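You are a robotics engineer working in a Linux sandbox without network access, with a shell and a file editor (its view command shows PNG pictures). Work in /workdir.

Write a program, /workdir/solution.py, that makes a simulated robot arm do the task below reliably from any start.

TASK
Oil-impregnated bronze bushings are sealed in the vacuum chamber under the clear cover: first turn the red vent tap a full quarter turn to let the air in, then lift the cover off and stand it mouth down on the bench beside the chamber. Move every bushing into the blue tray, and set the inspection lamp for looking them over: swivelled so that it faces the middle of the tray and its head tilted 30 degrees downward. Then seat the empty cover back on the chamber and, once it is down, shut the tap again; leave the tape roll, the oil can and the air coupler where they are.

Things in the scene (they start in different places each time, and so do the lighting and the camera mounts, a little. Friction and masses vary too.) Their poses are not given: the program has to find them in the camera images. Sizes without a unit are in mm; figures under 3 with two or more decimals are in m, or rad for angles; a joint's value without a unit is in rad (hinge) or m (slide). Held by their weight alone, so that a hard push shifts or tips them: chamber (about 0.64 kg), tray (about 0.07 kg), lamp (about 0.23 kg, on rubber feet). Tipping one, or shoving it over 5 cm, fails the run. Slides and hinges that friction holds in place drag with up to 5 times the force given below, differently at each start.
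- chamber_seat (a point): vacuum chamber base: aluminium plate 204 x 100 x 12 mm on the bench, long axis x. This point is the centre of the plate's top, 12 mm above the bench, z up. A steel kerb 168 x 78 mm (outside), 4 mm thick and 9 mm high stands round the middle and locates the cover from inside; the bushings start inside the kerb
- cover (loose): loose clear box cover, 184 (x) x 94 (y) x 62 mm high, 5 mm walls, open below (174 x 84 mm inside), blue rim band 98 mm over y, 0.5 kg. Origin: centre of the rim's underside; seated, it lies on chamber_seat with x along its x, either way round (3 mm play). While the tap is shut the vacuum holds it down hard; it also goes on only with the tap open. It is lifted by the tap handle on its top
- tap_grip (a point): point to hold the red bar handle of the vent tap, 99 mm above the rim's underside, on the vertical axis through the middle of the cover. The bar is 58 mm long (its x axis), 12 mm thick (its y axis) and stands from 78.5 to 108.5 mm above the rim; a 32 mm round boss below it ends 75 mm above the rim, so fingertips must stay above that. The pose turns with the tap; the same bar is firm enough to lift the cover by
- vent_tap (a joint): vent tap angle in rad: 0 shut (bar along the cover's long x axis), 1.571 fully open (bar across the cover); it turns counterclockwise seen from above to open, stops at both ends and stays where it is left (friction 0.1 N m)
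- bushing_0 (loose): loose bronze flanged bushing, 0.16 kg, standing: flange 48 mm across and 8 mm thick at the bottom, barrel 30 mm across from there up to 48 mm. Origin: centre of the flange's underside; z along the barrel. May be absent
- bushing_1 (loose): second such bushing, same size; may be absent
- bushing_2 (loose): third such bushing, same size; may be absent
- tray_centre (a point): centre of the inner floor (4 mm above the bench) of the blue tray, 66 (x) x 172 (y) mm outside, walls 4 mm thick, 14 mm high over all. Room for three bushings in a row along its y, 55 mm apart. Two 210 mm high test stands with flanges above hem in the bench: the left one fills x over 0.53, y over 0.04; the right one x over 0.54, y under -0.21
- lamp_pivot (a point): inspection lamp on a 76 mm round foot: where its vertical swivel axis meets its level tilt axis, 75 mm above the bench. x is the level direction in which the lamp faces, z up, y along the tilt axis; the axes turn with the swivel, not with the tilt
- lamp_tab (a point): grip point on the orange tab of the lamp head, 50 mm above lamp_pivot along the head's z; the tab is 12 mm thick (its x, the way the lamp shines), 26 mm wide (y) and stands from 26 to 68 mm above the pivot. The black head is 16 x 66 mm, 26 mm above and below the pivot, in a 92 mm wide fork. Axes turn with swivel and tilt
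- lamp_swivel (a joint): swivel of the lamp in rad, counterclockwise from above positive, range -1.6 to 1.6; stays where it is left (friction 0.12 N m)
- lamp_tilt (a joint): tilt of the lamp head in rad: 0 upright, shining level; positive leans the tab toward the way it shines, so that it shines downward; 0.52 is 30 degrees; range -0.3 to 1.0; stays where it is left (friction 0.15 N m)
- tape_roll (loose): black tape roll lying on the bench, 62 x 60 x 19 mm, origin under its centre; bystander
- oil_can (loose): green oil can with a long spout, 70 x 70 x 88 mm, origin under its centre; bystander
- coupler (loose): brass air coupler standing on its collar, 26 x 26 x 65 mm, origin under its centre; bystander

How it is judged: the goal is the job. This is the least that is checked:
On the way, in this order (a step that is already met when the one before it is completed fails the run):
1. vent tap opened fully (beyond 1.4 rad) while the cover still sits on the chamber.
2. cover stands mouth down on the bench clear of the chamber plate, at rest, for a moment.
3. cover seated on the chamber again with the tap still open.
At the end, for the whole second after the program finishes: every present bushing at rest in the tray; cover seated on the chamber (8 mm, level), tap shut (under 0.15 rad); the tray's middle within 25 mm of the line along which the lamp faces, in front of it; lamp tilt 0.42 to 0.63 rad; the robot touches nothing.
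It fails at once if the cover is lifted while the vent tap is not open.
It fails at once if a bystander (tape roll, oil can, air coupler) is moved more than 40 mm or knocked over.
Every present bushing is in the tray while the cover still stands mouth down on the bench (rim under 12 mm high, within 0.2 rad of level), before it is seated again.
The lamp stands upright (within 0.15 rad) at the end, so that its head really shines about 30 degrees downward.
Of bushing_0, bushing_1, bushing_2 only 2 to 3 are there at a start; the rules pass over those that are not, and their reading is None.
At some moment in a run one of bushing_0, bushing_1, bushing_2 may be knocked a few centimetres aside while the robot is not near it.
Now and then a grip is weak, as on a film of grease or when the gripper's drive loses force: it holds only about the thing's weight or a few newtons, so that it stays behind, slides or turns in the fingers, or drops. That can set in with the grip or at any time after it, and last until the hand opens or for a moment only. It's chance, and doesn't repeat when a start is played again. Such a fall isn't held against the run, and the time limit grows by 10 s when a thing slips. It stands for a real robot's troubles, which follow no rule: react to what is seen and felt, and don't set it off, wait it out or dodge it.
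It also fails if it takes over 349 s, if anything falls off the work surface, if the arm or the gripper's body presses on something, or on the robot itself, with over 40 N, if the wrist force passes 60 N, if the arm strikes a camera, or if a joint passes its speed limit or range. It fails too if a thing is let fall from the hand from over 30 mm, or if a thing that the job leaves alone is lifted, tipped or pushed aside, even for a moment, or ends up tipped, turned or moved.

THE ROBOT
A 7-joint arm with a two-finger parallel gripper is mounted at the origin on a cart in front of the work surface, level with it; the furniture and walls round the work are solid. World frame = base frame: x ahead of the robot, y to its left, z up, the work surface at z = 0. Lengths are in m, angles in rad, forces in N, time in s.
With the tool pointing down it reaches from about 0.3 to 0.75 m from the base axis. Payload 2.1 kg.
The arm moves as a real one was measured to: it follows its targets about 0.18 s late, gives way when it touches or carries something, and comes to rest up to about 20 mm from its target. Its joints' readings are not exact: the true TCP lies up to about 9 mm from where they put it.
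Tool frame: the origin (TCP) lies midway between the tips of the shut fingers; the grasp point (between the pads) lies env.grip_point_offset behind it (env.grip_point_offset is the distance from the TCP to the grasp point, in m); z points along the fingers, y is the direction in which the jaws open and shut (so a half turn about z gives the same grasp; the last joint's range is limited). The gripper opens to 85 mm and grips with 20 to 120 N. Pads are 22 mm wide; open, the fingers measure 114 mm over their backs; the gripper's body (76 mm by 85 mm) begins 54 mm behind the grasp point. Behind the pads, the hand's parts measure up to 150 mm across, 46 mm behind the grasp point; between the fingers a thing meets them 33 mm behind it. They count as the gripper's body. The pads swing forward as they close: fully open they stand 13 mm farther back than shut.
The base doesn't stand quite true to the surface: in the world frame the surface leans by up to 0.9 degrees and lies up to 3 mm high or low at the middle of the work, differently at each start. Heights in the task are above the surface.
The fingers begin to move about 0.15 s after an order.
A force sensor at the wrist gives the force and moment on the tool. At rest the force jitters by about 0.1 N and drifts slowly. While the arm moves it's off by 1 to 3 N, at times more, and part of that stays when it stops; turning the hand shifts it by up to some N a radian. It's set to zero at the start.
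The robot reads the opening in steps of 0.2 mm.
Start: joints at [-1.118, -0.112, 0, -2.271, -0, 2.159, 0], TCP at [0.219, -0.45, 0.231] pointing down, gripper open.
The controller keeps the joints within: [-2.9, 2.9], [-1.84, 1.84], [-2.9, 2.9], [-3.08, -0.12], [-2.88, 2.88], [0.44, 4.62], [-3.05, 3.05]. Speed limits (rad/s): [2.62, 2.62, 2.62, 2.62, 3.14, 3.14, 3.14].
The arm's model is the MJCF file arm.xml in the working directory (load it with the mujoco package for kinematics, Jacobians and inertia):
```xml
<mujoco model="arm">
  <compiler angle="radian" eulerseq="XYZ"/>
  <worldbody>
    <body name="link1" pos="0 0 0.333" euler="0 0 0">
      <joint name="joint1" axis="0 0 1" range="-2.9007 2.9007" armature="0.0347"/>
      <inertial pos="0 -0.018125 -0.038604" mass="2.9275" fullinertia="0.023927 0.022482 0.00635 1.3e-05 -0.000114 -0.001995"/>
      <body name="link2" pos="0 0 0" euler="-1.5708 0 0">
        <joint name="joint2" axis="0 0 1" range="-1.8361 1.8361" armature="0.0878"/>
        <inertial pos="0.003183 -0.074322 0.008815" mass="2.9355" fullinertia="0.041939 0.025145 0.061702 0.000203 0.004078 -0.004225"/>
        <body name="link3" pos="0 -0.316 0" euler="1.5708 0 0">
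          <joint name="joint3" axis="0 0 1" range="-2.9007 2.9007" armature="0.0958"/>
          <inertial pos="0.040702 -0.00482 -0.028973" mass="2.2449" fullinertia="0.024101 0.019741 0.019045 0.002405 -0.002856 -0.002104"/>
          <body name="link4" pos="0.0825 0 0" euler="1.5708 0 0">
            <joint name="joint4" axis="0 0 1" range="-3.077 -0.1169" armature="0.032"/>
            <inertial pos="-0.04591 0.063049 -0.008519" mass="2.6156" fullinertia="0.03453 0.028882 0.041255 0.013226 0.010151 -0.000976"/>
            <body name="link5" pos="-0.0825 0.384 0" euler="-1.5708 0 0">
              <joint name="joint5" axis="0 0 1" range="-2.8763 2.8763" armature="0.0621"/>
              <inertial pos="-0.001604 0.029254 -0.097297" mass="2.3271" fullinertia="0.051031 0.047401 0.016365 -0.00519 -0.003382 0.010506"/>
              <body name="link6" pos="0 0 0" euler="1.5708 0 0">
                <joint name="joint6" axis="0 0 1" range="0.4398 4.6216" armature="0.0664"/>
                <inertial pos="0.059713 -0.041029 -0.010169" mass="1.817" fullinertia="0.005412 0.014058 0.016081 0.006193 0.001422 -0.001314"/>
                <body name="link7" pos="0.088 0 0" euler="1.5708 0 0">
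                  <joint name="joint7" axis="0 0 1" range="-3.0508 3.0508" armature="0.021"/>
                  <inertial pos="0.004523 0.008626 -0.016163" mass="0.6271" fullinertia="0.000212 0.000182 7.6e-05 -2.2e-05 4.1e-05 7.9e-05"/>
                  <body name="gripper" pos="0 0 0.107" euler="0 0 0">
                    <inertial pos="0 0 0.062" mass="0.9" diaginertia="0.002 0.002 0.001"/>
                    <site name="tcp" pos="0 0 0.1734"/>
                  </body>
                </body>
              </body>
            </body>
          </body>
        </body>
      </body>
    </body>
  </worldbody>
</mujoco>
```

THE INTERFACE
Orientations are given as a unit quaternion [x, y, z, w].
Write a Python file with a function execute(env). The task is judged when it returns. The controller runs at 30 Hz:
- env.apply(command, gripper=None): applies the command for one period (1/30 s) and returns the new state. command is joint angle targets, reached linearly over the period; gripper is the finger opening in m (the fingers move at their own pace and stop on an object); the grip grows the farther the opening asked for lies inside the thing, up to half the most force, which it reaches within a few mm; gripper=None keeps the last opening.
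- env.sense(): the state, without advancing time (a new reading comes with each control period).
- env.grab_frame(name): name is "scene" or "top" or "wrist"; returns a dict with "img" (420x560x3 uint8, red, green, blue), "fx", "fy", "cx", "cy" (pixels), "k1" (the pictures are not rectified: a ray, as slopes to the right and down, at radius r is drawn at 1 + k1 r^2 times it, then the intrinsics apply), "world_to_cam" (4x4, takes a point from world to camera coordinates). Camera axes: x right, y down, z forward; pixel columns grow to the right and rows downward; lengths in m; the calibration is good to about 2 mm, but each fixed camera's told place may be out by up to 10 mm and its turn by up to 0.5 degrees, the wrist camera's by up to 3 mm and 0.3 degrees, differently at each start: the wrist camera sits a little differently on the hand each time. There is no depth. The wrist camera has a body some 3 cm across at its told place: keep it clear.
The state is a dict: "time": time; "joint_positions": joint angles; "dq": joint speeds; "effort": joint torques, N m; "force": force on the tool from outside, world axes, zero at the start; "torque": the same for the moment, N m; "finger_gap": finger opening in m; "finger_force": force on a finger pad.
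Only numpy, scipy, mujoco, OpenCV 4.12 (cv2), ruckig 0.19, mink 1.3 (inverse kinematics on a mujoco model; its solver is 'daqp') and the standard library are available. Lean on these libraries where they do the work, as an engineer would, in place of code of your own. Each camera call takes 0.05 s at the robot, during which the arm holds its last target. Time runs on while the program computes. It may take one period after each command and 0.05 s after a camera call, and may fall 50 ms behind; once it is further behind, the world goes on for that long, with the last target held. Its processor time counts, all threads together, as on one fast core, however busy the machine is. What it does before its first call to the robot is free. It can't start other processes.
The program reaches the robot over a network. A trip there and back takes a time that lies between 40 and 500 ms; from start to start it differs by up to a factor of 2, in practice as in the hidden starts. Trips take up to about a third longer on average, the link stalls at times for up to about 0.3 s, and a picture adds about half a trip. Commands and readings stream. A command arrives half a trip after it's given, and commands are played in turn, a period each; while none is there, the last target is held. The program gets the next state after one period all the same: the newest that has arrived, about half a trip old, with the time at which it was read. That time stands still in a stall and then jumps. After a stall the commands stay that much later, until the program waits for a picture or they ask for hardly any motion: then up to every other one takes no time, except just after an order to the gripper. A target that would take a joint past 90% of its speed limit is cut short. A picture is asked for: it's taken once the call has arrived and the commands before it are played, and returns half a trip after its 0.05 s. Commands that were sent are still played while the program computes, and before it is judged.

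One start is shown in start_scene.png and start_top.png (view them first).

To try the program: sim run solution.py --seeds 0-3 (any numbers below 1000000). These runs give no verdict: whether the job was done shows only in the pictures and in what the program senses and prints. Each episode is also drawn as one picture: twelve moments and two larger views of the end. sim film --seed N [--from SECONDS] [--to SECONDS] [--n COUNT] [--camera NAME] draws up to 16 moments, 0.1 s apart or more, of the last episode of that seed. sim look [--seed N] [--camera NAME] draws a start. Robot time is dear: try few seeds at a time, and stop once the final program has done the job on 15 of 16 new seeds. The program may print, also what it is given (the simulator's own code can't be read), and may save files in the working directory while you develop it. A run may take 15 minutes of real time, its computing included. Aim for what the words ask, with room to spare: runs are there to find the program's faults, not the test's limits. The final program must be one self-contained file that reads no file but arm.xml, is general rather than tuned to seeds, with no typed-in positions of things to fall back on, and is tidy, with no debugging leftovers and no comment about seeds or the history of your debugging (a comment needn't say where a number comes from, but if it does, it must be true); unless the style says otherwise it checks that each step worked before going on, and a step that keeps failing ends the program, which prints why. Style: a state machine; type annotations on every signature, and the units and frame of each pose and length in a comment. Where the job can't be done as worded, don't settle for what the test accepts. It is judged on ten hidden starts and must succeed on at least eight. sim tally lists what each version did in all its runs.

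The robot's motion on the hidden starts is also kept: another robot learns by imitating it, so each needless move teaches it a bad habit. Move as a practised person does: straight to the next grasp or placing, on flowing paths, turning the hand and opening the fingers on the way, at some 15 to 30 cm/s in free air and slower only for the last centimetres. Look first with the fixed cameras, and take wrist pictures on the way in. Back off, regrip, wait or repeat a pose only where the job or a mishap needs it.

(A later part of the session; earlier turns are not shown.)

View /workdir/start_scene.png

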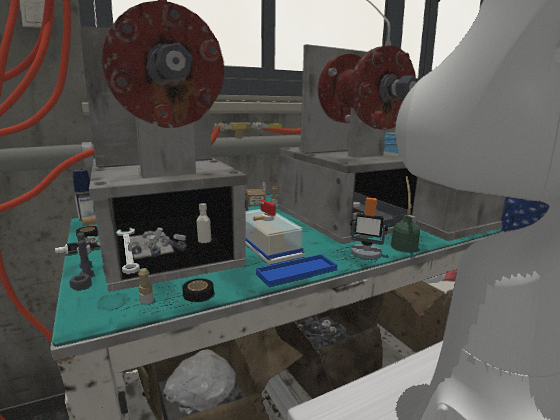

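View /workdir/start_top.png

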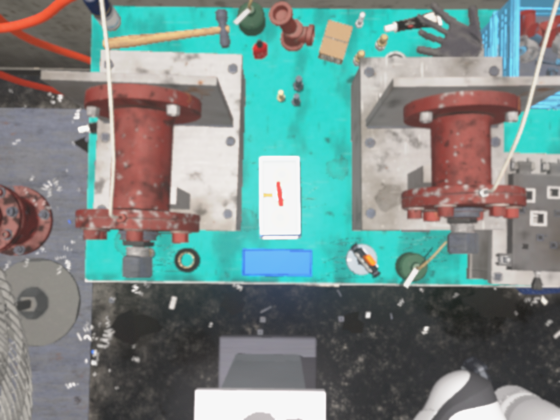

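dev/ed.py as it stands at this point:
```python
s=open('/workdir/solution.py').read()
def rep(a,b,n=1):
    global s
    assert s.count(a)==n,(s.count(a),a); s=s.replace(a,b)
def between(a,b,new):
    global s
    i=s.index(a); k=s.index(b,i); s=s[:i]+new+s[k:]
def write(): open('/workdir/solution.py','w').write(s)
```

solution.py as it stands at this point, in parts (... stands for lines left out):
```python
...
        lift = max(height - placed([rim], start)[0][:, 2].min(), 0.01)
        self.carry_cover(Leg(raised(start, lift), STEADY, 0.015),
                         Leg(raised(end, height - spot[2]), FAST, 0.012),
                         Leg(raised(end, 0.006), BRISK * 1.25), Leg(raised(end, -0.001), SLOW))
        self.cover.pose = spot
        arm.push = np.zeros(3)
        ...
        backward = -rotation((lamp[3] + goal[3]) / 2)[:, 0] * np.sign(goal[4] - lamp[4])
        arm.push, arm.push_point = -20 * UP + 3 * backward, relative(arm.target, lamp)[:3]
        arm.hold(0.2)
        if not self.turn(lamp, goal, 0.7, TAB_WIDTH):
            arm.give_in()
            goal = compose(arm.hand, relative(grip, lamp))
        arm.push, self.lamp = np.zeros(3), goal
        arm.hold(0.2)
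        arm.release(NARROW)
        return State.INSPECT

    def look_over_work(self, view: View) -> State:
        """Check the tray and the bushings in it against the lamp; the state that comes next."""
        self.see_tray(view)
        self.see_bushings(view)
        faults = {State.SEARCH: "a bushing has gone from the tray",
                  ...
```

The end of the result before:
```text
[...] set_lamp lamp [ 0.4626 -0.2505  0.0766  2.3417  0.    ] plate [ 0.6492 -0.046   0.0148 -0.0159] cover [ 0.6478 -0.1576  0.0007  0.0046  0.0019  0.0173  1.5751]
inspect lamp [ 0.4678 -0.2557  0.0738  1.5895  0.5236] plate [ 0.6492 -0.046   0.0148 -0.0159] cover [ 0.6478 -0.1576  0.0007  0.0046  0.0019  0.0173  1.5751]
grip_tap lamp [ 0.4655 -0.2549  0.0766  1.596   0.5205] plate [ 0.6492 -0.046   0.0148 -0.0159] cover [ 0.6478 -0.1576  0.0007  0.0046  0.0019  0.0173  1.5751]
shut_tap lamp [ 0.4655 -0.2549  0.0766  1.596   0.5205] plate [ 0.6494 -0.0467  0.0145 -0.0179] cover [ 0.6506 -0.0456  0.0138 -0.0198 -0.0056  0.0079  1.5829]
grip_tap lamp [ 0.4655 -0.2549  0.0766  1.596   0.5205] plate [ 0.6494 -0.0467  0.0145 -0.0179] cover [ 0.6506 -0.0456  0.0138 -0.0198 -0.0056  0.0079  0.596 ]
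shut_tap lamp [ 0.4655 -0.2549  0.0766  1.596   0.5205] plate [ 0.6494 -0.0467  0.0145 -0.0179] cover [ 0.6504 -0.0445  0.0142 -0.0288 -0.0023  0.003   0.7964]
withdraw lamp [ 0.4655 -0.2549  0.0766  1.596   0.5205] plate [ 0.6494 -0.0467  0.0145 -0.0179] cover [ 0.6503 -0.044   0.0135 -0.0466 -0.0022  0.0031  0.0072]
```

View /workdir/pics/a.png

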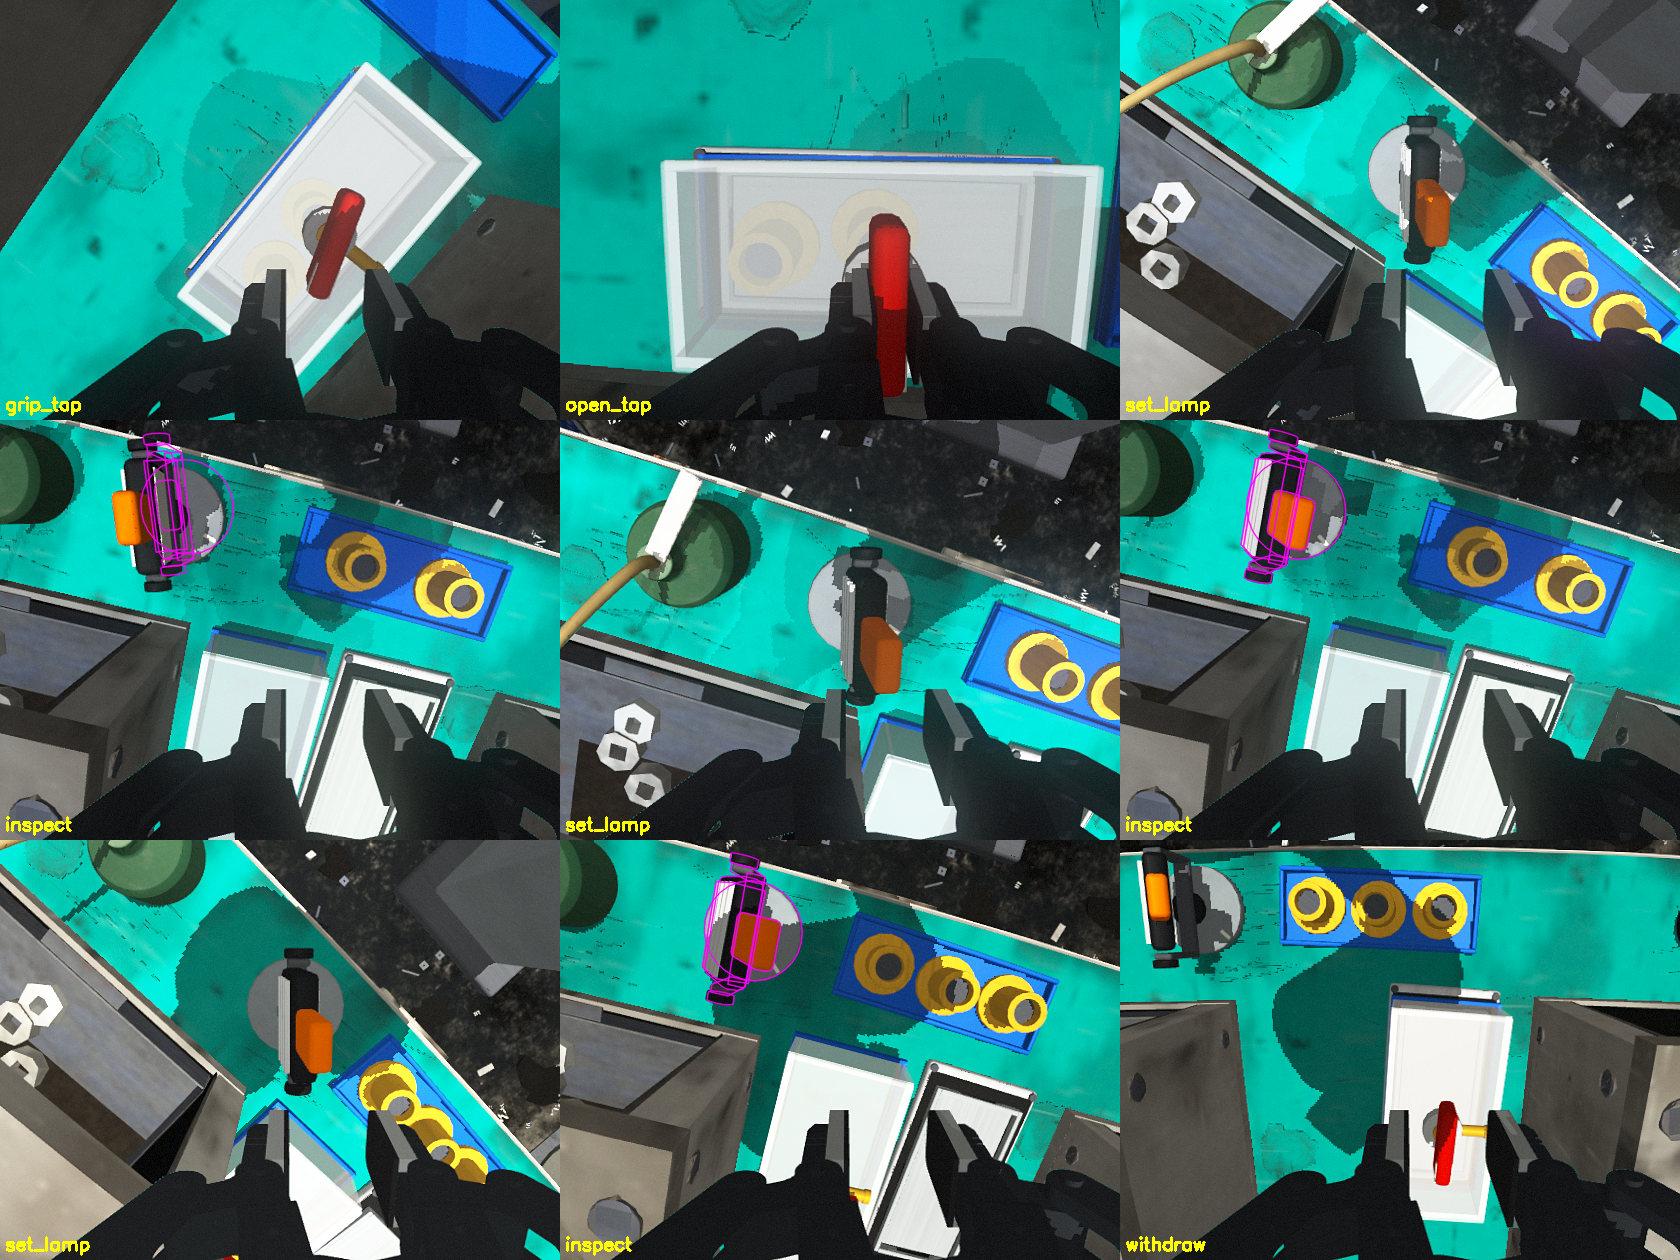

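```bash
cd /workdir/dev; cat > edit16.py <<'E'
from ed import *
between('''        if not self.turn(lamp, goal, 0.7, TAB_WIDTH):''','''    def look_over_work(''','''        if not self.turn(lamp, goal, 0.7, TAB_WIDTH):
            arm.give_in()
            arm.release(NARROW)
            self.lamp = make_pose(*lamp[:3], *compose(arm.hand, relative(grip, lamp))[3:5])
            raise Setback("the lamp's tab worked loose in the fingers", State.SET_LAMP)
        arm.push, self.lamp = np.zeros(3), goal
        arm.hold(0.2)
        arm.release(NARROW)
        return State.INSPECT

''')
rep("Leg(raised(end, 0.006), BRISK * 1.25)","Leg(raised(end, 0.006), 0.15)")
write()
E
python edit16.py; cd ..; awk 'length>100{print FILENAME":"FNR": "length}' solution.py; python -m pyflakes solution.py 2>&1 | head; sed -n '/^# -* job/,$p' solution.py | head -c 29500
```

```bash
cd /workdir; sed -n '/    def turn_tap/,$p' solution.py
```

```text
solution.py:172: 101
solution.py:471: 101
solution.py:1104: 103
solution.py:1107: 101
solution.py:1253: 101
solution.py:1286: 105
# ----------------------------------------------------------------------------------------- job

TAP_OPEN = np.pi / 2  # rad
LAMP_TILT = np.radians(30)  # rad
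NARROW, WIDE = 0.028, 0.044  # m: openings for the bar and the tab, and for a barrel
LOOSE = 0.039  # m: opening that lets a barrel go
BAR_GRIP, TAB_GRIP, BARREL_GRIP = 0.088, 0.036, 0.020  # m: TCP above rim, pivot, flange's underside
COVER_WEIGHT, BUSHING_WEIGHT = 4.9, 1.57  # N
BUSHING_YAW = 0.6  # rad, world: hand yaw that keeps clear of both the row and the left stand
TRIES = 5


class State(Enum):
    SURVEY = auto()
    GRIP_TAP = auto()
    OPEN_TAP = auto()
    PARK_COVER = auto()
    FIND_BUSHINGS = auto()
    SEARCH = auto()
    PICK_BUSHING = auto()
    LIFT_BUSHING = auto()
    PLACE_BUSHING = auto()
    SET_LAMP = auto()
    INSPECT = auto()
    SEAT_COVER = auto()
    SHUT_TAP = auto()
    WITHDRAW = auto()
    DONE = auto()


class Setback(Exception):
    """A step didn't work; the job goes on from `resume`."""

    def __init__(self, reason: str, resume: State) -> None:
        super().__init__(reason)
        self.resume = resume


class Job:
    """The state machine: each state is the method of the same name and returns the next."""

    plate: Array  # pose of chamber_seat
    cover: Cover
    tray: Array  # pose of the tray's underside
    lamp: Array  # pose of the head, as in `fit_lamp`
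    held: Array  # pose of the gripped thing, hand frame
    mount: Array  # 4x4, wrist camera to hand frame (m), as told

    def __init__(self, env: Any) -> None:
        self.env, self.arm = env, Arm(env, mujoco.MjModel.from_xml_path("arm.xml"))
        self.camera_shift: Array | None = None  # m, hand frame
        self.bushings: list[Array] = []  # poses, as last seen or put
        self.bushing_count = 0
        self.cover_moved = False  # it has left its first place on the plate
        self.cover_astray = False  # it may have fallen, and lie any way
        self.inspected = False  # lamp and tray have been looked over since they were last handled
        self.setbacks: Counter[State] = Counter()

    def run(self) -> None:
        state = State.SURVEY
        while state is not State.DONE:
            try:
                state = getattr(self, state.name.lower())()
            except Setback as setback:
                self.setbacks[state] += 1
                print(f"{self.arm.state['time']:.1f} s, {state.name}: {setback}")
                if self.setbacks[state] >= TRIES:
                    print(f"Giving up: {state.name} failed {TRIES} times.")
                    return
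                state = setback.resume
        print(f"Done: {self.bushing_count} bushings in the tray, lamp set, chamber shut.")

    # Looking

    def look(self) -> View:
        """A wrist picture, its camera pose corrected by the arm's and the mount's calibration."""
        arm, frame = self.arm, self.env.grab_frame("wrist")
        arm.state = self.env.sense()
        told_hand = to_pose(np.linalg.inv(self.mount @ frame["world_to_cam"]))
        hand = compose(arm.hand, relative(arm.hand_at(arm.state["joint_positions"]), told_hand))
        mount = self.mount.copy()
        if self.camera_shift is None and arm.gap > 0.02:
            self.camera_shift = camera_shift(View(frame, to_matrix(hand) @ mount, hand, arm.gap))
        if self.camera_shift is not None:
            mount[:3, 3] += self.camera_shift
        return View(frame, to_matrix(hand) @ mount, hand, arm.gap)

    def support(self, spots: Array) -> Array:
        """World z (m) of what a thing would stand on at each world x, y (m)."""
        def on(pose: Array, half: tuple[float, float]) -> Array:
            local = (spots - pose[:2]) @ rotation(pose[3])[:2, :2]
            return np.all(np.abs(local) < half, axis=1)

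        return np.select([on(self.plate, (0.102, 0.05)), on(self.tray, (0.033, 0.086))],
                         [self.plate[2], self.tray[2] + TRAY_FLOOR], self.plate[2] - PLATE_TOP)

    def see_tray(self, view: View) -> bool:
        """Fit the tray, and move the bushings in it along; tell if it was made out."""
        tray = fit_tray(view, self.tray, self.cover.pose)
        if tray is not None:
            self.bushings = [compose(tray, relative(self.tray, b)) if self.in_tray(b) else b
                             for b in self.bushings]
            self.tray = tray
        return tray is not None

    def see_plate(self, view: View) -> None:
        edges = view.chamber_edges(self.plate, self.tray)
        plate = fit_plate(view, edges, self.plate, self.cover.pose)
        self.plate = self.plate if plate is None else plate

    def see_cover(self, view: View, guesses: Sequence[Cover], tilt_spread: float) -> bool:
        """Fit the cover from each guess and keep the best; tell if it was made out."""
        plate = self.plate if self.cover_moved else None
        edges = view.chamber_edges(self.plate, self.tray)
        cover, count = max((fit_cover(view, edges, g, plate, tilt_spread) for g in guesses),
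                           key=lambda result: result[1])
        if count < 100:
            return False
        self.cover = cover
        if not self.cover_moved:
            error = make_pose(*(cover.pose - self.plate)[:3])  # shared by all that was surveyed
            self.tray, self.lamp = self.tray + error, self.lamp + error
            self.plate = make_pose(*cover.pose[:4])
        return True

    def find_cover(self, view: View) -> None:
        """Find the cover by its red bar, wherever it lies in the picture."""
        bench = self.plate[2] - PLATE_TOP
        lies = [(self.cover.pose[2], 0.0)]  # world z (m) of the rim's centre, and roll (rad)
        if self.cover_astray:
            lies = [(bench, 0.0), (bench + 0.01, 0.2), (bench + 0.02, -0.1),
                    (bench + 0.03, 0.55), (bench + 0.05, 0.0)]
        guesses = []
        for z, roll in lies:
            lean = rotation(self.plate[3], 0.0, roll) @ [0, 0, 0.098]  # m, rim to the bar's middle
            bars = [rectangle(b)[0] for b in view.blobs(view.red, z + lean[2], 300)]
            bars = [bar for bar in bars if within_reach(bar)]
            if not bars:
                self.let_go_of_cover("the tap isn't in the wrist picture")
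            tap = wrap(bars[0][3] - self.plate[3] - TAP_OPEN / 2, np.pi) + TAP_OPEN / 2
            guesses.append(Cover(make_pose(*(bars[0][:3] - lean), self.plate[3], 0.0, roll), tap))
        if not self.see_cover(view, guesses, 0.2 if self.cover_astray else 0.008):
            self.let_go_of_cover("the cover can't be made out")
        self.cover_astray = False

    def see_bushings(self, view: View, in_hand: int = 0) -> bool:
        """Update the bushings, where the picture shows them; tell if all are accounted for."""
        def still_possible(pose: Array) -> bool:
            """Whether a bushing at `pose` would be out of full sight, and fits what shows."""
            solids = placed(BUSHING, pose)
            drawn, pixels = view.silhouette(solids), view.pixels(np.vstack(solids))
            cut_off = np.any((pixels < 0) | (pixels >= drawn.shape[::-1]))
            shown = view.bronze[drawn & ~view.hidden & ~view.silhouette(placed(BORE, pose))]
            return ((cut_off or view.hidden[drawn].mean() > 0.1)
                    and (len(shown) < 600 or shown.mean() > 0.7))

        view.hide([*placed(LAMP_TAB, self.lamp), *placed(FITTINGS, self.cover.pose)])
        seen = standing_bushings(view, self.support)
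        kept = [old for old in self.bushings
                if all(apart(old, new) > 0.04 for new in seen) and still_possible(old)]
        while len(seen + kept) + in_hand < (self.bushing_count or 3):
            view.hide([solid for bushing in seen + kept for solid in placed(BUSHING, bushing)])
            upset = upset_bushing(view, self.support)
            if upset is None:
                break
            seen.append(upset)
        self.bushing_count = min(max(self.bushing_count, len(seen) + in_hand, 2), 3)
        self.bushings = seen + kept
        return len(self.bushings) + in_hand >= self.bushing_count

    # What the job has come to

    def in_tray(self, bushing: Array) -> bool:
        """Whether the bushing stands or lies on the tray's floor, not propped on its wall."""
        local = relative(self.tray, bushing)
        if tilt_of(local) > LYING:
            x, y, z = compose(local, make_pose(z=0.024))[:3]
            return abs(x) < 0.012 and abs(y) < 0.066 and z < TRAY_FLOOR + 0.025
        return abs(local[0]) < 0.008 and abs(local[1]) < 0.063 and tilt_of(local) < 0.1

    def seated(self) -> bool:
        local = relative(self.plate, self.cover.pose)
        return np.abs(local[:2]).max() < 0.006 and local[2] < 0.003 and tilt_of(local) < 0.045

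    def parked(self) -> bool:
        local = relative(self.plate, self.cover.pose)
        clear = np.vstack(placed(COVER, local))[:, 1].max() < -0.054
        return clear and local[2] < 0.005 - PLATE_TOP and tilt_of(local) < 0.07

    def facing_for_tray(self) -> float:
        """World yaw (rad) from the lamp to the tray's middle."""
        return float(np.arctan2(*(self.tray - self.lamp)[1::-1]))

    def lamp_is_right(self) -> bool:
        miss = abs(wrap(self.lamp[3] - self.facing_for_tray())) * apart(self.lamp, self.tray)  # m
        return miss < 0.012 and abs(self.lamp[4] - LAMP_TILT) < 0.055

    def shut(self) -> bool:
        return self.seated() and self.cover.tap < 0.09

    def next_task(self) -> State:
        """The state for the first thing left to do, once the cover has been set aside."""
        if len(self.bushings) < self.bushing_count:
            return State.SEARCH
        if self.next_bushing() is not None:
            return State.PICK_BUSHING
        if not self.lamp_is_right():
            return State.SET_LAMP
        if not self.inspected:
            return State.INSPECT
        return State.DONE if self.shut() else State.GRIP_TAP

    def closing_up(self) -> bool:
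        """Whether only the cover and the tap are left to do."""
        return self.inspected and self.next_task() in (State.GRIP_TAP, State.DONE)

    # Planning

    def blocks(self, but: Array | None = None) -> list[Block]:
        """What the hand must keep clear of, leaving out the bushing `but`.

        The barrels are drawn a little thin: the hand may pass closer to them than to the rest.
        """
        cover, lamp = self.cover.pose, self.lamp
        return [*STANDS, Block(cover, (0.092, 0.047), cover[2] + 0.062),
                Block(cover, (0.016, 0.045), cover[2] + 0.078),
                Block(cover, (0.006, 0.029), cover[2] + 0.109),
                Block(lamp, (0.010, 0.046), lamp[2] + 0.026),
                Block(compose(lamp, make_pose(z=0.05)), (0.012, 0.013), lamp[2] + 0.068),
                *(Block(compose(b, make_pose(z=0.024)), (0, 0), b[2] + BUSHING_HEIGHT,
                        0.012 + 0.015 * np.sin(tilt_of(b))) for b in self.bushings if b is not but)]

    def usual_lean(self) -> float:
        """How far (rad) the hand leans along the tap's bar.

        It is enough for the camera to clear the right stand where the cover is parked, and little
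        enough for the forearm to clear the left one at the chamber.
        """
        return float(np.clip(0.09 + (LEFT_STAND - self.plate[1] - 0.075) / 0.25, 0.06, 0.18))

    def bar_grip(self) -> Array:
        """Hand pose on the tap's bar, leaning more than usual only if the cover lies askew."""
        bar = compose(self.cover.pose, make_pose(yaw=self.cover.tap))
        pads = make_pose(z=BAR_GRIP + 0.01)  # bar frame
        grips = [compose(bar, compose(pads + make_pose(pitch=lean), make_pose(z=-0.01)))
                 for lean in self.usual_lean() + np.arange(0, 0.8, 0.05)]
        if tilt_of(bar) < 0.07:
            return grips[0]
        return roomiest(grips, lambda hand: clearance([hand], NARROW, STANDS))

    def parking(self) -> Array:
        """Cover pose on the bench between the chamber and the right stand."""
        spot = compose(self.plate, make_pose(y=-0.113, z=-PLATE_TOP))
        return make_pose(spot[0], max(spot[1], RIGHT_STAND + 0.054), spot[2], self.plate[3] * 0.7)

    def barrel_grip(self, bushing: Array) -> tuple[Array, float]:
        """Hand pose on a bushing's barrel, in line with it as room allows, and the opening (m)."""
        axis, tilt = rotation(*bushing[3:])[:, 2], tilt_of(bushing)
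        heading, barrel = np.arctan2(axis[1], axis[0]), bushing[:3] + 0.03 * axis  # world: rad, m
        if tilt > LYING:
            z = max(barrel[2] - 0.005, self.support(barrel[None, :2])[0] + 0.012)
            return make_pose(*barrel[:2], z, wrap(heading - 0.3, np.pi) + 0.3), WIDE
        opening, blocks = WIDE + 0.02 * np.sin(tilt), self.blocks(bushing)
        grips = [compose(make_pose(*barrel, heading, lean),
                         make_pose(z=BARREL_GRIP - 0.03, yaw=yaw - heading))
                 for lean in ((tilt, tilt / 2, 0.0) if tilt > 0.1 else (0.0,))
                 for yaw in self.yaws_near(BUSHING_YAW)]
        return roomiest(grips, lambda hand: clearance([hand], opening, blocks)), opening

    @staticmethod
    def yaws_near(yaw: float) -> list[float]:
        """The hand yaws (rad, world) that the wrist allows, the nearest to `yaw` first."""
        return sorted(np.arange(-0.8, 2.0, 0.1), key=lambda other: abs(other - yaw))

    def slots(self) -> list[Array]:
        """Bushing poses on the tray's floor in the order of filling, the ends first."""
        places = (0.053, -0.053, 0.0) if self.bushing_count > 2 else (0.038, -0.038)  # m, tray y
        return [compose(self.tray, make_pose(y=y, z=TRAY_FLOOR)) for y in places]

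    def room_at(self, spot: Array) -> float:
        """The gap (m) that a bushing at the pose `spot` would leave to the other bushings."""
        return min((apart(spot, compose(b, make_pose(z=0.02))) - FLANGE_WIDTH
                    for b in self.bushings), default=np.inf)

    def free_slot(self) -> tuple[Array, float]:
        """The first slot with room, shifted off its neighbours, and the room (m) round it."""
        def room(spot: Array) -> float:
            to_wall = TRAY_INSIDE / 2 - apart(spot, self.tray) - FLANGE_WIDTH / 2
            return min(0.0045, to_wall, self.room_at(spot))

        last = sum(map(self.in_tray, self.bushings)) >= self.bushing_count - 1
        shifts = sorted(np.arange(-20, 21) if last else np.arange(-2, 3), key=abs)  # mm, tray y
        spots = [max((compose(slot, make_pose(y=y / 1000)) for y in shifts), key=room)
                 for slot in self.slots()]
        best = max(spots, key=lambda spot: min(room(spot), 0.002))
        return best, room(best)

    def spare_spot(self) -> Array:
        """Where a bushing can wait while room is made in the tray: a pose on the plate or bench."""
        middle = self.parking() if self.seated() else self.plate
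        return max((compose(middle, make_pose(x=x)) for x in (-0.05, 0.0, 0.05)),
                   key=lambda spot: min(self.room_at(spot), 0.01))

    def next_bushing(self) -> Array | None:
        """The nearest bushing that isn't in the tray, or one in it that takes up two slots."""
        waiting = [b for b in self.bushings if not self.in_tray(b)]
        settled = [b for b in self.bushings if self.in_tray(b)]
        outside = all(apart(b, slot) > FLANGE_WIDTH for b in waiting for slot in self.slots())
        if waiting and settled and outside and self.free_slot()[1] < 0.0:
            return max(settled, key=lambda b: min(apart(b, slot) for slot in self.slots()))
        return min(waiting, key=lambda b: b[0], default=None)

    def hand_to_set(self, spot: Array) -> Array:
        """Upright hand pose, with room round it, that puts the held bushing down at `spot`."""
        def hand_at(yaw: float) -> Array:
            bushing = compose(make_pose(yaw=yaw), self.held)
            middle = compose(bushing, make_pose(z=0.022 if lying else 0.0))
            return make_pose(*(spot[:3] - [*middle[:2], lowest(BUSHING, bushing)]), yaw)

        lying, blocks = tilt_of(self.held) > LYING, self.blocks()
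        yaws = self.tray[3] + np.array([0, np.pi / 2]) if lying else self.yaws_near(BUSHING_YAW)
        return roomiest([hand_at(yaw) for yaw in yaws], lambda h: clearance([h], LOOSE, blocks))

    def lane(self, hand: Array) -> Array:
        """The hand pose moved, if it is near the stands, toward the middle of the gap between them."""
        if hand[0] < STAND_FRONT - 0.04:
            return hand
        return make_pose(hand[0], np.clip(hand[1], RIGHT_STAND + 0.1, LEFT_STAND - 0.088), *hand[2:])

    def go_to(self, goal: Array, height: float, opening: float) -> None:
        """Draw back to the world z `height` (m), then take the plainest clear way to `goal`.

        The fingers take the new `opening` (m) on the way, once the hand has risen.
        """
        arm, start, blocks = self.arm, self.arm.target, self.blocks()
        widest = max(opening, arm.opening or opening)
        routes = []
        for z in (height, height + 0.035, STAND_TOP + 0.025):
            top = compose(start, make_pose(z=max(z - start[2], 0.0) / np.cos(tilt_of(start))))
            rise = [Leg(top)] if z > start[2] + 0.005 else []
            mouth = self.lane(make_pose(STAND_FRONT - 0.02, *(top + goal)[1:] / 2))
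            routes += [[*rise, Leg(goal)], [*rise, Leg(mouth, blend=0.04), Leg(goal, STEADY)]]
        routes.append([*rise, Leg(raised(goal, max(z - goal[2], 0.001))), Leg(goal)])

        def under_way(path: Array) -> int:
            return int(np.argmax(np.linalg.norm(path[:, :3] - start[:3], axis=1) > 0.045))

        def room(legs: list[Leg]) -> float:
            path = timed_path(start, legs)
            return clearance(path[under_way(path)::2], widest, blocks)

        path = timed_path(start, roomiest(routes, room, 2 * ROOM))
        arm.follow(path[:under_way(path)])
        arm.opening = opening
        arm.follow(path[under_way(path):])

    def turn(self, start: Array, end: Array, speed: float, width: float) -> bool:
        """Turn a gripped thing `width` (m) thick from the pose `start` to `end` at `speed` (rad/s).

        Breaks off and returns False if the thing pries the fingers apart or leaves them.
        """
        arm, grip = self.arm, relative(start, self.arm.target)
        path = timed_path(start, [Leg(end, TURN_RADIUS * speed)])
        return arm.follow(np.array([compose(pose, grip) for pose in path]),
                          lambda: abs(arm.gap - width) > 0.004)

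    # States

    def survey(self) -> State:
        """Find the tap, the tray and the lamp roughly, from above."""
        arm, wrist, frame = self.arm, self.env.grab_frame("wrist"), self.env.grab_frame("top")
        told_hand = to_matrix(arm.hand_at(arm.state["joint_positions"]))
        self.mount = np.linalg.inv(wrist["world_to_cam"] @ told_hand)
        view = View(frame, np.linalg.inv(frame["world_to_cam"]))

        def find(name: str, mask: Array, z: float, size: tuple[float, float]) -> Array:
            """Pose of the largest patch that is about `size` (m, long by short) at the height z."""
            for points in view.blobs(mask, z, 20):
                pose, sides = rectangle(points)
                if within_reach(pose) and np.abs(sides - size).max() < 0.01 + 0.15 * size[0]:
                    return pose
            raise Setback(f"the {name} isn't in the top picture", State.SURVEY)

        pale = (view.light > 150) & ~view.bench & ~view.blue
        lid = find("cover", pale, PLATE_TOP + 0.062, (0.184, 0.094))
        bar = find("tap", view.red & view.silhouette(placed([box(0.1, 0.1, 0.0, 0.05)], lid)),
                   PLATE_TOP + 0.105, (0.058, 0.012))
        self.plate = make_pose(*bar[:2], PLATE_TOP, lid[3])
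        self.cover = Cover(self.plate, bar[3] - lid[3])
        tray = find("tray", view.blue, TRAY_TOP, (0.172, 0.066))
        self.tray = make_pose(*tray[:2], 0.0, wrap(tray[3] + np.pi / 2, np.pi))
        away = ~view.silhouette(placed(COVER, self.plate))
        tab = find("lamp", view.orange & away, PIVOT_HEIGHT + 0.055, (0.030, 0.016))[:3]
        dark = view.on_level((view.light < 130) & ~view.bench, PIVOT_HEIGHT)
        dark = dark[np.hypot(*(dark - tab)[:, :2].T) < 0.05, :2]
        if len(dark) < 20:
            raise Setback("the lamp's head isn't in the top picture", State.SURVEY)
        thin = np.linalg.eigh(np.cov(dark.T))[1][:, 0]
        self.lamp = make_pose(*tab[:2], PIVOT_HEIGHT)
        toward = self.facing_for_tray()
        self.lamp[3] = toward + wrap(np.arctan2(thin[1], thin[0]) - toward, np.pi)
        return State.GRIP_TAP

    def grip_tap(self) -> State:
        """Look at the cover on the way in and take hold of the tap's bar."""
        arm, (x, y) = self.arm, self.cover.pose[:2]
        y = LEFT_STAND if self.cover_astray else y  # from the left the whole gap is in sight
        hover = compose(make_pose(x, np.clip(y, RIGHT_STAND + 0.105, LEFT_STAND - 0.1),
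                                  self.plate[2], self.plate[3] + self.cover.tap),
                        make_pose(0.012, 0.0, 0.2 if self.cover_astray else 0.17,
                                  pitch=self.usual_lean()))
        self.go_to(hover, 0.15, NARROW)
        view = self.look()
        self.find_cover(view)
        if self.cover_moved and not self.seated():
            self.see_plate(view)
        if self.parked():
            if not self.closing_up():
                return State.SEARCH
            if any(b[0] > self.plate[0] - 0.1 for b in standing_bushings(view, self.support)):
                self.bushing_count, self.inspected = 3, False
                raise Setback("a bushing is still in the chamber", State.FIND_BUSHINGS)

        grip = self.bar_grip()
        if not arm.grip(BAR_WIDTH, Leg(compose(grip, make_pose(z=0.04)), blend=0.015),
                        Leg(grip, BRISK)):
            arm.release(NARROW)
            raise Setback("no firm grip on the tap's bar", State.GRIP_TAP)
        self.held = relative(arm.hand, self.cover.pose)
        if self.closing_up() and self.seated():
            return State.SHUT_TAP
        if self.cover.tap < TAP_OPEN - 0.08 and tilt_of(self.cover.pose) < 0.07:
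            return State.OPEN_TAP
        return self.state_for_carrying()

    def state_for_carrying(self) -> State:
        """Where the gripped cover goes: one that hangs askew is first stood on the bench."""
        hand = compose(self.plate, inverse(self.held))
        level = abs(hand[4] - self.usual_lean()) < 0.06
        return State.SEAT_COVER if self.closing_up() and level else State.PARK_COVER

    def turn_tap(self, goal: float) -> None:
        """Turn the gripped tap onto its stop at `goal` (rad), bearing down on the cover."""
        arm = self.arm
        for _ in range(2):
            arm.push, arm.push_point = -8 * UP, np.zeros(3)
            start = make_pose(*self.cover.pose[:3], self.cover.pose[3] + self.cover.tap)
            angle = goal - self.cover.tap
            turned = self.turn(start, start + make_pose(yaw=angle + 0.025 * np.sign(angle)),
                               1.3, BAR_WIDTH)
            view = self.look() if turned else None
            arm.push = np.zeros(3)
            arm.give_in()
            self.cover.tap = arm.hand[3] - self.cover.pose[3]
            if (view is None or abs(arm.gap - BAR_WIDTH) > 0.003
                    or not self.see_cover(view, [self.cover], 0.02)):
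                break
            by_hand = arm.hand[3] - self.cover.pose[3]
            if max(abs(self.cover.tap - goal), abs(by_hand - goal)) < 0.06:
                self.held = relative(arm.hand, self.cover.pose)
                return
        arm.release(NARROW)
        raise Setback("the tap didn't turn all the way", State.GRIP_TAP)

    def open_tap(self) -> State:
        self.turn_tap(TAP_OPEN)
        return self.state_for_carrying()

    def carry_cover(self, *legs: Leg) -> None:
        """Carry the gripped cover along legs whose goals are poses of the cover."""
        arm, grip = self.arm, inverse(self.held)

        def amiss() -> bool:
            return arm.gap < BAR_WIDTH - 0.005 or arm.force[2] < -14 or np.hypot(*arm.force[:2]) > 10

        self.cover_moved = True
        arm.push, arm.push_point = COVER_WEIGHT * UP, compose(self.held, make_pose(z=0.045))[:3]
        carried = arm.travel(*(Leg(compose(leg.goal, grip), leg.speed, leg.blend) for leg in legs),
                             watch=amiss)
        self.cover.pose = compose(arm.target, self.held)
        self.check_cover_is_held()
        if not carried:
            arm.hold(0.2)
            arm.give_in()
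            arm.travel(Leg(raised(arm.target, -0.09), SLOW), watch=lambda: arm.force[2] > -1.0)
            arm.give_in()
            self.let_go_of_cover("the cover caught on something")

    def check_cover_is_held(self) -> None:
        if self.arm.gap < BAR_WIDTH - 0.005:
            self.let_go_of_cover("the cover slipped from the fingers")

    def let_go_of_cover(self, reason: str) -> NoReturn:
        """Open the fingers and start over with finding the cover."""
        self.cover_astray = self.cover_moved
        self.arm.release(NARROW)
        raise Setback(reason, State.GRIP_TAP)

    def park_cover(self) -> State:
        """Lift the cover over the bushings and stand it beside the chamber."""
        arm, start, spot = self.arm, self.cover.pose, self.parking()
        grip, rim = inverse(self.held), box(0.184, 0.098, 0.0, 0.0)

        def on_low_edge(pose: Array) -> Array:
            """`pose` moved so that the cover falls flat onto the spot from its lowest edge."""
            low = np.argsort(placed([rim], pose)[0][:, 2])[:4]
            return pose + make_pose(*(placed([rim], spot)[0] - placed([rim], pose)[0])[low].mean(axis=0))

        lies = [on_low_edge(spot + make_pose(pitch=share * start[4], roll=share * start[5]))
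                for share in np.linspace(0, 1, 6)]
        end = roomiest(lies, lambda pose: clearance([compose(pose, grip)], BAR_WIDTH, STANDS))
        height = self.plate[2] + BUSHING_HEIGHT + 0.022  # m, world z of the rim's lowest point
        lift = max(height - placed([rim], start)[0][:, 2].min(), 0.01)
        self.carry_cover(Leg(raised(start, lift), STEADY, 0.015),
                         Leg(raised(end, height - spot[2]), FAST, 0.012),
                         Leg(raised(end, 0.006), 0.15), Leg(raised(end, -0.001), SLOW))
        self.cover.pose = spot
        arm.push = np.zeros(3)
        arm.hold(0.1)
        arm.release(NARROW)
        return State.GRIP_TAP if self.closing_up() else State.FIND_BUSHINGS

    def overview(self) -> Array:
        """Hand pose from which the open chamber and the cover beside it are in sight."""
        return compose(self.plate, make_pose(0.015, -0.012, 0.165, BUSHING_YAW))

    def find_bushings(self) -> State:
        """Check how the cover stands and find the bushings in the open chamber."""
        self.go_to(self.overview(), 0.125, WIDE)
        view = self.look()
        if not self.see_cover(view, [self.cover], 0.03) or not self.parked():
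            self.let_go_of_cover("the cover doesn't stand clear on the bench")
        self.see_plate(view)
        self.see_tray(view)
        self.see_bushings(view)
        return self.next_task()

    def search(self) -> State:
        """Look over the tray, the chamber and the bench round them for a missing bushing."""
        lookouts = [raised(self.overview(), 0.06),
                    make_pose(self.tray[0] + 0.06, self.plate[1] - 0.01, 0.24),
                    make_pose(self.tray[0] + 0.02, self.plate[1] - 0.09, 0.24)]
        for lookout in sorted(lookouts, key=lambda pose: apart(pose, self.arm.target)):
            self.go_to(lookout, 0.17, WIDE)
            view = self.look()
            self.see_tray(view)
            if self.see_bushings(view):
                return self.next_task()
        raise Setback("a bushing is nowhere to be seen", State.SEARCH)

    def pick_bushing(self) -> State:
        """Grip the next bushing, with a look at it on the way in."""
        arm, bushing = self.arm, self.next_bushing()
        just_seen = apart(arm.target, self.overview()) < 0.001 and apart(arm.target, bushing) < 0.09
        if not just_seen or tilt_of(bushing) > 0.1:
            hover = compose(make_pose(*bushing[:2], self.plate[2], BUSHING_YAW),
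                            make_pose(x=0.008, z=0.105))
            self.go_to(roomiest([self.lane(raised(hover, z)) for z in (0.0, 0.04, 0.08, 0.12)],
                                lambda hand: clearance([hand], WIDE, self.blocks())), 0.09, WIDE)
            self.see_bushings(self.look())
            bushing = self.next_bushing()
            if bushing is None or apart(arm.target, bushing) > 0.09:
                raise Setback("the bushing isn't where it was thought to be", self.next_task())

        grip, arm.opening = self.barrel_grip(bushing)
        self.inspected = False
        if not arm.grip(BARREL_WIDTH, Leg(compose(grip, make_pose(z=0.048)), blend=0.015),
                        Leg(grip, BRISK)):
            arm.release(WIDE)
            raise Setback("no firm grip on the bushing", State.PICK_BUSHING)
        axis = rotation(*relative(arm.hand, bushing)[3:])[:, 2]
        x, _, z = relative(arm.hand, compose(bushing, make_pose(z=0.03)))[:3]
        self.held = compo
```

```text
    def turn_tap(self, goal: float) -> None:
        """Turn the gripped tap onto its stop at `goal` (rad), bearing down on the cover."""
        arm = self.arm
        for _ in range(2):
            arm.push, arm.push_point = -8 * UP, np.zeros(3)
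            start = make_pose(*self.cover.pose[:3], self.cover.pose[3] + self.cover.tap)
            angle = goal - self.cover.tap
            turned = self.turn(start, start + make_pose(yaw=angle + 0.025 * np.sign(angle)),
                               1.3, BAR_WIDTH)
            view = self.look() if turned else None
            arm.push = np.zeros(3)
            arm.give_in()
            self.cover.tap = arm.hand[3] - self.cover.pose[3]
            if (view is None or abs(arm.gap - BAR_WIDTH) > 0.003
                    or not self.see_cover(view, [self.cover], 0.02)):
                break
            by_hand = arm.hand[3] - self.cover.pose[3]
            if max(abs(self.cover.tap - goal), abs(by_hand - goal)) < 0.06:
                self.held = relative(arm.hand, self.cover.pose)
                return
        arm.release(NARROW)
        raise Setback("the tap didn't turn all the way", State.GRIP_TAP)

    def open_tap(self) -> State:
        self.turn_tap(TAP_OPEN)
        return self.state_for_carrying()

    def carry_cover(self, *legs: Leg) -> None:
        """Carry the gripped cover along legs whose goals are poses of the cover."""
        arm, grip = self.arm, inverse(self.held)

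        def amiss() -> bool:
            return arm.gap < BAR_WIDTH - 0.005 or arm.force[2] < -14 or np.hypot(*arm.force[:2]) > 10

        self.cover_moved = True
        arm.push, arm.push_point = COVER_WEIGHT * UP, compose(self.held, make_pose(z=0.045))[:3]
        carried = arm.travel(*(Leg(compose(leg.goal, grip), leg.speed, leg.blend) for leg in legs),
                             watch=amiss)
        self.cover.pose = compose(arm.target, self.held)
        self.check_cover_is_held()
        if not carried:
            arm.hold(0.2)
            arm.give_in()
            arm.travel(Leg(raised(arm.target, -0.09), SLOW), watch=lambda: arm.force[2] > -1.0)
            arm.give_in()
            self.let_go_of_cover("the cover caught on something")

    def check_cover_is_held(self) -> None:
        if self.arm.gap < BAR_WIDTH - 0.005:
            self.let_go_of_cover("the cover slipped from the fingers")

    def let_go_of_cover(self, reason: str) -> NoReturn:
        """Open the fingers and start over with finding the cover."""
        self.cover_astray = self.cover_moved
        self.arm.release(NARROW)
        raise Setback(reason, State.GRIP_TAP)

    def park_cover(self) -> State:
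        """Lift the cover over the bushings and stand it beside the chamber."""
        arm, start, spot = self.arm, self.cover.pose, self.parking()
        grip, rim = inverse(self.held), box(0.184, 0.098, 0.0, 0.0)

        def on_low_edge(pose: Array) -> Array:
            """`pose` moved so that the cover falls flat onto the spot from its lowest edge."""
            low = np.argsort(placed([rim], pose)[0][:, 2])[:4]
            return pose + make_pose(*(placed([rim], spot)[0] - placed([rim], pose)[0])[low].mean(axis=0))

        lies = [on_low_edge(spot + make_pose(pitch=share * start[4], roll=share * start[5]))
                for share in np.linspace(0, 1, 6)]
        end = roomiest(lies, lambda pose: clearance([compose(pose, grip)], BAR_WIDTH, STANDS))
        height = self.plate[2] + BUSHING_HEIGHT + 0.022  # m, world z of the rim's lowest point
        lift = max(height - placed([rim], start)[0][:, 2].min(), 0.01)
        self.carry_cover(Leg(raised(start, lift), STEADY, 0.015),
                         Leg(raised(end, height - spot[2]), FAST, 0.012),
                         Leg(raised(end, 0.006), 0.15), Leg(raised(end, -0.001), SLOW))
        self.cover.pose = spot
        arm.push = np.zeros(3)
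        arm.hold(0.1)
        arm.release(NARROW)
        return State.GRIP_TAP if self.closing_up() else State.FIND_BUSHINGS

    def overview(self) -> Array:
        """Hand pose from which the open chamber and the cover beside it are in sight."""
        return compose(self.plate, make_pose(0.015, -0.012, 0.165, BUSHING_YAW))

    def find_bushings(self) -> State:
        """Check how the cover stands and find the bushings in the open chamber."""
        self.go_to(self.overview(), 0.125, WIDE)
        view = self.look()
        if not self.see_cover(view, [self.cover], 0.03) or not self.parked():
            self.let_go_of_cover("the cover doesn't stand clear on the bench")
        self.see_plate(view)
        self.see_tray(view)
        self.see_bushings(view)
        return self.next_task()

    def search(self) -> State:
        """Look over the tray, the chamber and the bench round them for a missing bushing."""
        lookouts = [raised(self.overview(), 0.06),
                    make_pose(self.tray[0] + 0.06, self.plate[1] - 0.01, 0.24),
                    make_pose(self.tray[0] + 0.02, self.plate[1] - 0.09, 0.24)]
        for lookout in sorted(lookouts, key=lambda pose: apart(pose, self.arm.target)):
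            self.go_to(lookout, 0.17, WIDE)
            view = self.look()
            self.see_tray(view)
            if self.see_bushings(view):
                return self.next_task()
        raise Setback("a bushing is nowhere to be seen", State.SEARCH)

    def pick_bushing(self) -> State:
        """Grip the next bushing, with a look at it on the way in."""
        arm, bushing = self.arm, self.next_bushing()
        just_seen = apart(arm.target, self.overview()) < 0.001 and apart(arm.target, bushing) < 0.09
        if not just_seen or tilt_of(bushing) > 0.1:
            hover = compose(make_pose(*bushing[:2], self.plate[2], BUSHING_YAW),
                            make_pose(x=0.008, z=0.105))
            self.go_to(roomiest([self.lane(raised(hover, z)) for z in (0.0, 0.04, 0.08, 0.12)],
                                lambda hand: clearance([hand], WIDE, self.blocks())), 0.09, WIDE)
            self.see_bushings(self.look())
            bushing = self.next_bushing()
            if bushing is None or apart(arm.target, bushing) > 0.09:
                raise Setback("the bushing isn't where it was thought to be", self.next_task())

        grip, arm.opening = self.barrel_grip(bushing)
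        self.inspected = False
        if not arm.grip(BARREL_WIDTH, Leg(compose(grip, make_pose(z=0.048)), blend=0.015),
                        Leg(grip, BRISK)):
            arm.release(WIDE)
            raise Setback("no firm grip on the bushing", State.PICK_BUSHING)
        axis = rotation(*relative(arm.hand, bushing)[3:])[:, 2]
        x, _, z = relative(arm.hand, compose(bushing, make_pose(z=0.03)))[:3]
        self.held = compose(make_pose(x, 0.0, z, pitch=np.arctan2(axis[0], axis[2])),
                            make_pose(z=-0.03))
        self.bushings = [b for b in self.bushings if b is not bushing]
        return State.LIFT_BUSHING

    def carry_bushing(self, *routes: list[Leg]) -> None:
        """Carry the gripped bushing along the first clear route; its goals are hand poses."""
        arm, blocks, load = self.arm, self.blocks(), placed(BUSHING[:1], self.held)
        legs = roomiest(routes, lambda legs: clearance(timed_path(arm.target, legs)[8::2],
                                                       BARREL_WIDTH, blocks, load))
        arm.push, arm.push_point = BUSHING_WEIGHT * UP, np.zeros(3)
        arm.travel(*legs, watch=lambda: arm.gap < BARREL_WIDTH - 0.005)
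        self.check_bushing_is_held()

    def check_bushing_is_held(self) -> None:
        arm = self.arm
        if arm.gap < BARREL_WIDTH - 0.005:
            x, y = arm.hand_at(arm.touched + JOINT_OFFSET)[:2]
            self.bushings.append(make_pose(x, y, self.support(np.array([[x, y]]))[0]))
            arm.release(WIDE)
            raise Setback("the bushing slipped from the fingers", self.next_task())

    def look_past_bushing(self) -> bool:
        """See how the bushing sits in the hand and what is in the tray; tell if all was seen."""
        view = self.look()
        self.check_bushing_is_held()
        bushing = held_bushing(view, compose(view.hand, self.held))
        if bushing is not None:
            self.held = relative(view.hand, bushing)
        view.hide(placed(BUSHING, compose(view.hand, self.held)))
        return self.see_tray(view) & self.see_bushings(view, in_hand=1)

    def lift_bushing(self) -> State:
        """Bring the gripped bushing to just short of the tray, and look into the tray."""
        start, down = self.arm.target, self.hand_to_set(self.free_slot()[0])
        share = np.clip(1 - 0.06 / max(start[0] - down[0], 0.06), 0, 1)  # of the way to the slot
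        routes = []
        for lift in (0.036, 0.062):  # m; the fingers clear a bushing that stays behind
            top = raised(start, lift)
            x, y, _, yaw = (top + share * (down - top))[:4]
            routes += [[Leg(top, STEADY, 0.012), Leg(make_pose(x, side, top[2], yaw))]
                       for side in np.linspace(y, start[1], 3)]
        self.carry_bushing(*routes)
        if not self.look_past_bushing():
            lookout = make_pose(self.tray[0] + 0.06, self.plate[1] - 0.01, 0.13, BUSHING_YAW / 2)
            self.carry_bushing([Leg(raised(self.arm.target, 0.05)), Leg(lookout)])
            self.look_past_bushing()
        return State.PLACE_BUSHING

    def place_bushing(self) -> State:
        """Set the gripped bushing in a free slot, or aside if the tray must be put in order."""
        arm, (spot, room) = self.arm, self.free_slot()
        spot = spot if room >= 0.0 else self.spare_spot()
        start, down = arm.target, self.hand_to_set(spot)
        corner = make_pose(min(start[0], down[0] + 0.055), down[1], start[2], down[3])
        over = raised(down, max(start[2] - down[2], BUSHING_HEIGHT + 0.012))
        detours = [[], [Leg(corner)], [Leg(make_pose(down[0], *start[1:4]))],
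                   [Leg(raised(start, over[2] - start[2] + 0.001)), Leg(over, blend=0.012)]]
        descent = [Leg(raised(down, 0.03), blend=0.012), Leg(raised(down, 0.004), BRISK),
                   Leg(down, SLOW)]
        self.carry_bushing(*(detour + descent for detour in detours))
        self.bushings.append(spot if tilt_of(self.held) < LYING else compose(down, self.held))
        arm.release(LOOSE)
        if room < 0.0:
            raise Setback("the bushings in the tray leave no room", self.next_task())
        return self.next_task()

    def set_lamp(self) -> State:
        """Swivel the lamp toward the tray and tilt its head, bearing down so that it stands."""
        arm = self.arm
        hover = compose(make_pose(*self.lamp[:3], self.lamp[3] - np.pi / 2),
                        make_pose(x=0.012, z=0.125))
        self.go_to(hover, 0.16, NARROW)
        view = self.look()
        tabs = [t.mean(axis=0) for t in view.blobs(view.orange, self.lamp[2] + 0.05, 300)]
        tab = min(tabs, key=lambda t: apart(t, self.lamp), default=None)
        if tab is None or apart(tab, self.lamp) > 0.07:
            raise Setback("the lamp's tab isn't in the wrist picture", State.SET_LAMP)
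        guess = self.lamp.copy()
        guess[2] = self.tray[2] + PIVOT_HEIGHT
        guess[:2] += (tab - compose(guess, make_pose(z=0.05))[:3])[:2]
        lamp = fit_lamp(view, guess)
        if lamp is None:
            raise Setback("the lamp can't be made out", State.SET_LAMP)
        self.lamp, self.inspected = lamp, False

        grips = [compose(lamp, make_pose(y=0.015 * lean, z=TAB_GRIP, yaw=-np.pi / 2, pitch=lean))
                 for lean in np.arange(0, -0.36, -0.05)]
        grip = roomiest(grips, lambda hand: clearance([hand], NARROW, STANDS))
        if not arm.grip(TAB_WIDTH, Leg(compose(grip, make_pose(z=0.048)), blend=0.015),
                        Leg(grip, BRISK)):
            arm.release(NARROW)
            raise Setback("no firm grip on the lamp's tab", State.SET_LAMP)
        goal = make_pose(*lamp[:3], lamp[3] + wrap(self.facing_for_tray() - lamp[3]), LAMP_TILT)
        backward = -rotation((lamp[3] + goal[3]) / 2)[:, 0] * np.sign(goal[4] - lamp[4])
        arm.push, arm.push_point = -20 * UP + 3 * backward, relative(arm.target, lamp)[:3]
        arm.hold(0.2)
        if not self.turn(lamp, goal, 0.7, TAB_WIDTH):
            arm.give_in()
            arm.release(NARROW)
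            self.lamp = make_pose(*lamp[:3], *compose(arm.hand, relative(grip, lamp))[3:5])
            raise Setback("the lamp's tab worked loose in the fingers", State.SET_LAMP)
        arm.push, self.lamp = np.zeros(3), goal
        arm.hold(0.2)
        arm.release(NARROW)
        return State.INSPECT

    def look_over_work(self, view: View) -> State:
        """Check the tray and the bushings in it against the lamp; the state that comes next."""
        self.see_tray(view)
        self.see_bushings(view)
        faults = {State.SEARCH: "a bushing has gone from the tray",
                  State.PICK_BUSHING: "a bushing isn't down in the tray",
                  State.SET_LAMP: "the lamp isn't set right"}
        task = self.next_task()
        if task in faults:
            raise Setback(faults[task], task)
        return task

    def inspect(self) -> State:
        """On the way back to the cover, check the lamp and the tray."""
        middle = (self.lamp + self.tray) / 2
        self.go_to(make_pose(middle[0] + 0.045, middle[1] + 0.02, 0.215, 0.25), 0.155, NARROW)
        view = self.look()
        lamp = fit_lamp(view, self.lamp)
        if lamp is None:
            raise Setback("the lamp can't be made out", State.SET_LAMP)
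        self.lamp, self.inspected = lamp, True
        return self.look_over_work(view)

    def seat_cover(self) -> State:
        """Bring the cover over the kerb, look, and let it down."""
        arm, start = self.arm, self.cover.pose
        height = self.plate[2] + KERB_HEIGHT + 0.024  # m, world z of the rim
        self.carry_cover(Leg(raised(start, height - start[2]), STEADY, 0.012),
                         Leg(raised(self.plate, KERB_HEIGHT + 0.018)))
        view = self.look()
        self.check_cover_is_held()
        slid = [Cover(raised(self.cover.pose, -slide), self.cover.tap) for slide in (0.0, 0.012)]
        if not self.see_cover(view, slid, 0.03):
            raise Setback("the cover can't be made out in the hand", State.PARK_COVER)
        self.held = relative(view.hand, self.cover.pose)
        if self.state_for_carrying() is State.PARK_COVER:
            raise Setback("the cover has turned in the fingers", State.PARK_COVER)

        self.carry_cover(Leg(raised(self.plate, KERB_HEIGHT + 0.005), BRISK),
                         Leg(raised(self.plate, -0.001), SLOW))
        arm.push = -2 * UP
        arm.hold(0.17)
        view = self.look()
        arm.give_in()
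        self.check_cover_is_held()
        if not self.see_cover(view, [self.cover], 0.03):
            self.let_go_of_cover("the cover can't be made out")
        self.held = relative(view.hand, self.cover.pose)
        if not self.seated():  # every other time, uncover the plate to measure it again
            raise Setback("the cover didn't go down over the kerb",
                          (State.SEAT_COVER, State.PARK_COVER)[self.setbacks[State.SEAT_COVER] % 2])
        return State.SHUT_TAP

    def shut_tap(self) -> State:
        self.turn_tap(0.0)
        return State.WITHDRAW

    def withdraw(self) -> State:
        """Let go, rise to where the chamber and the tray are both in sight, and check them."""
        self.arm.release(NARROW)
        self.go_to(make_pose(self.tray[0] + 0.09, self.plate[1] - 0.016, 0.26), 0.14, NARROW)
        view = self.look()
        if not self.see_cover(view, [self.cover], 0.008) or not self.shut():
            raise Setback("the chamber isn't shut", State.GRIP_TAP)
        return self.look_over_work(view)


def execute(env: Any) -> None:
    Job(env).run()
```

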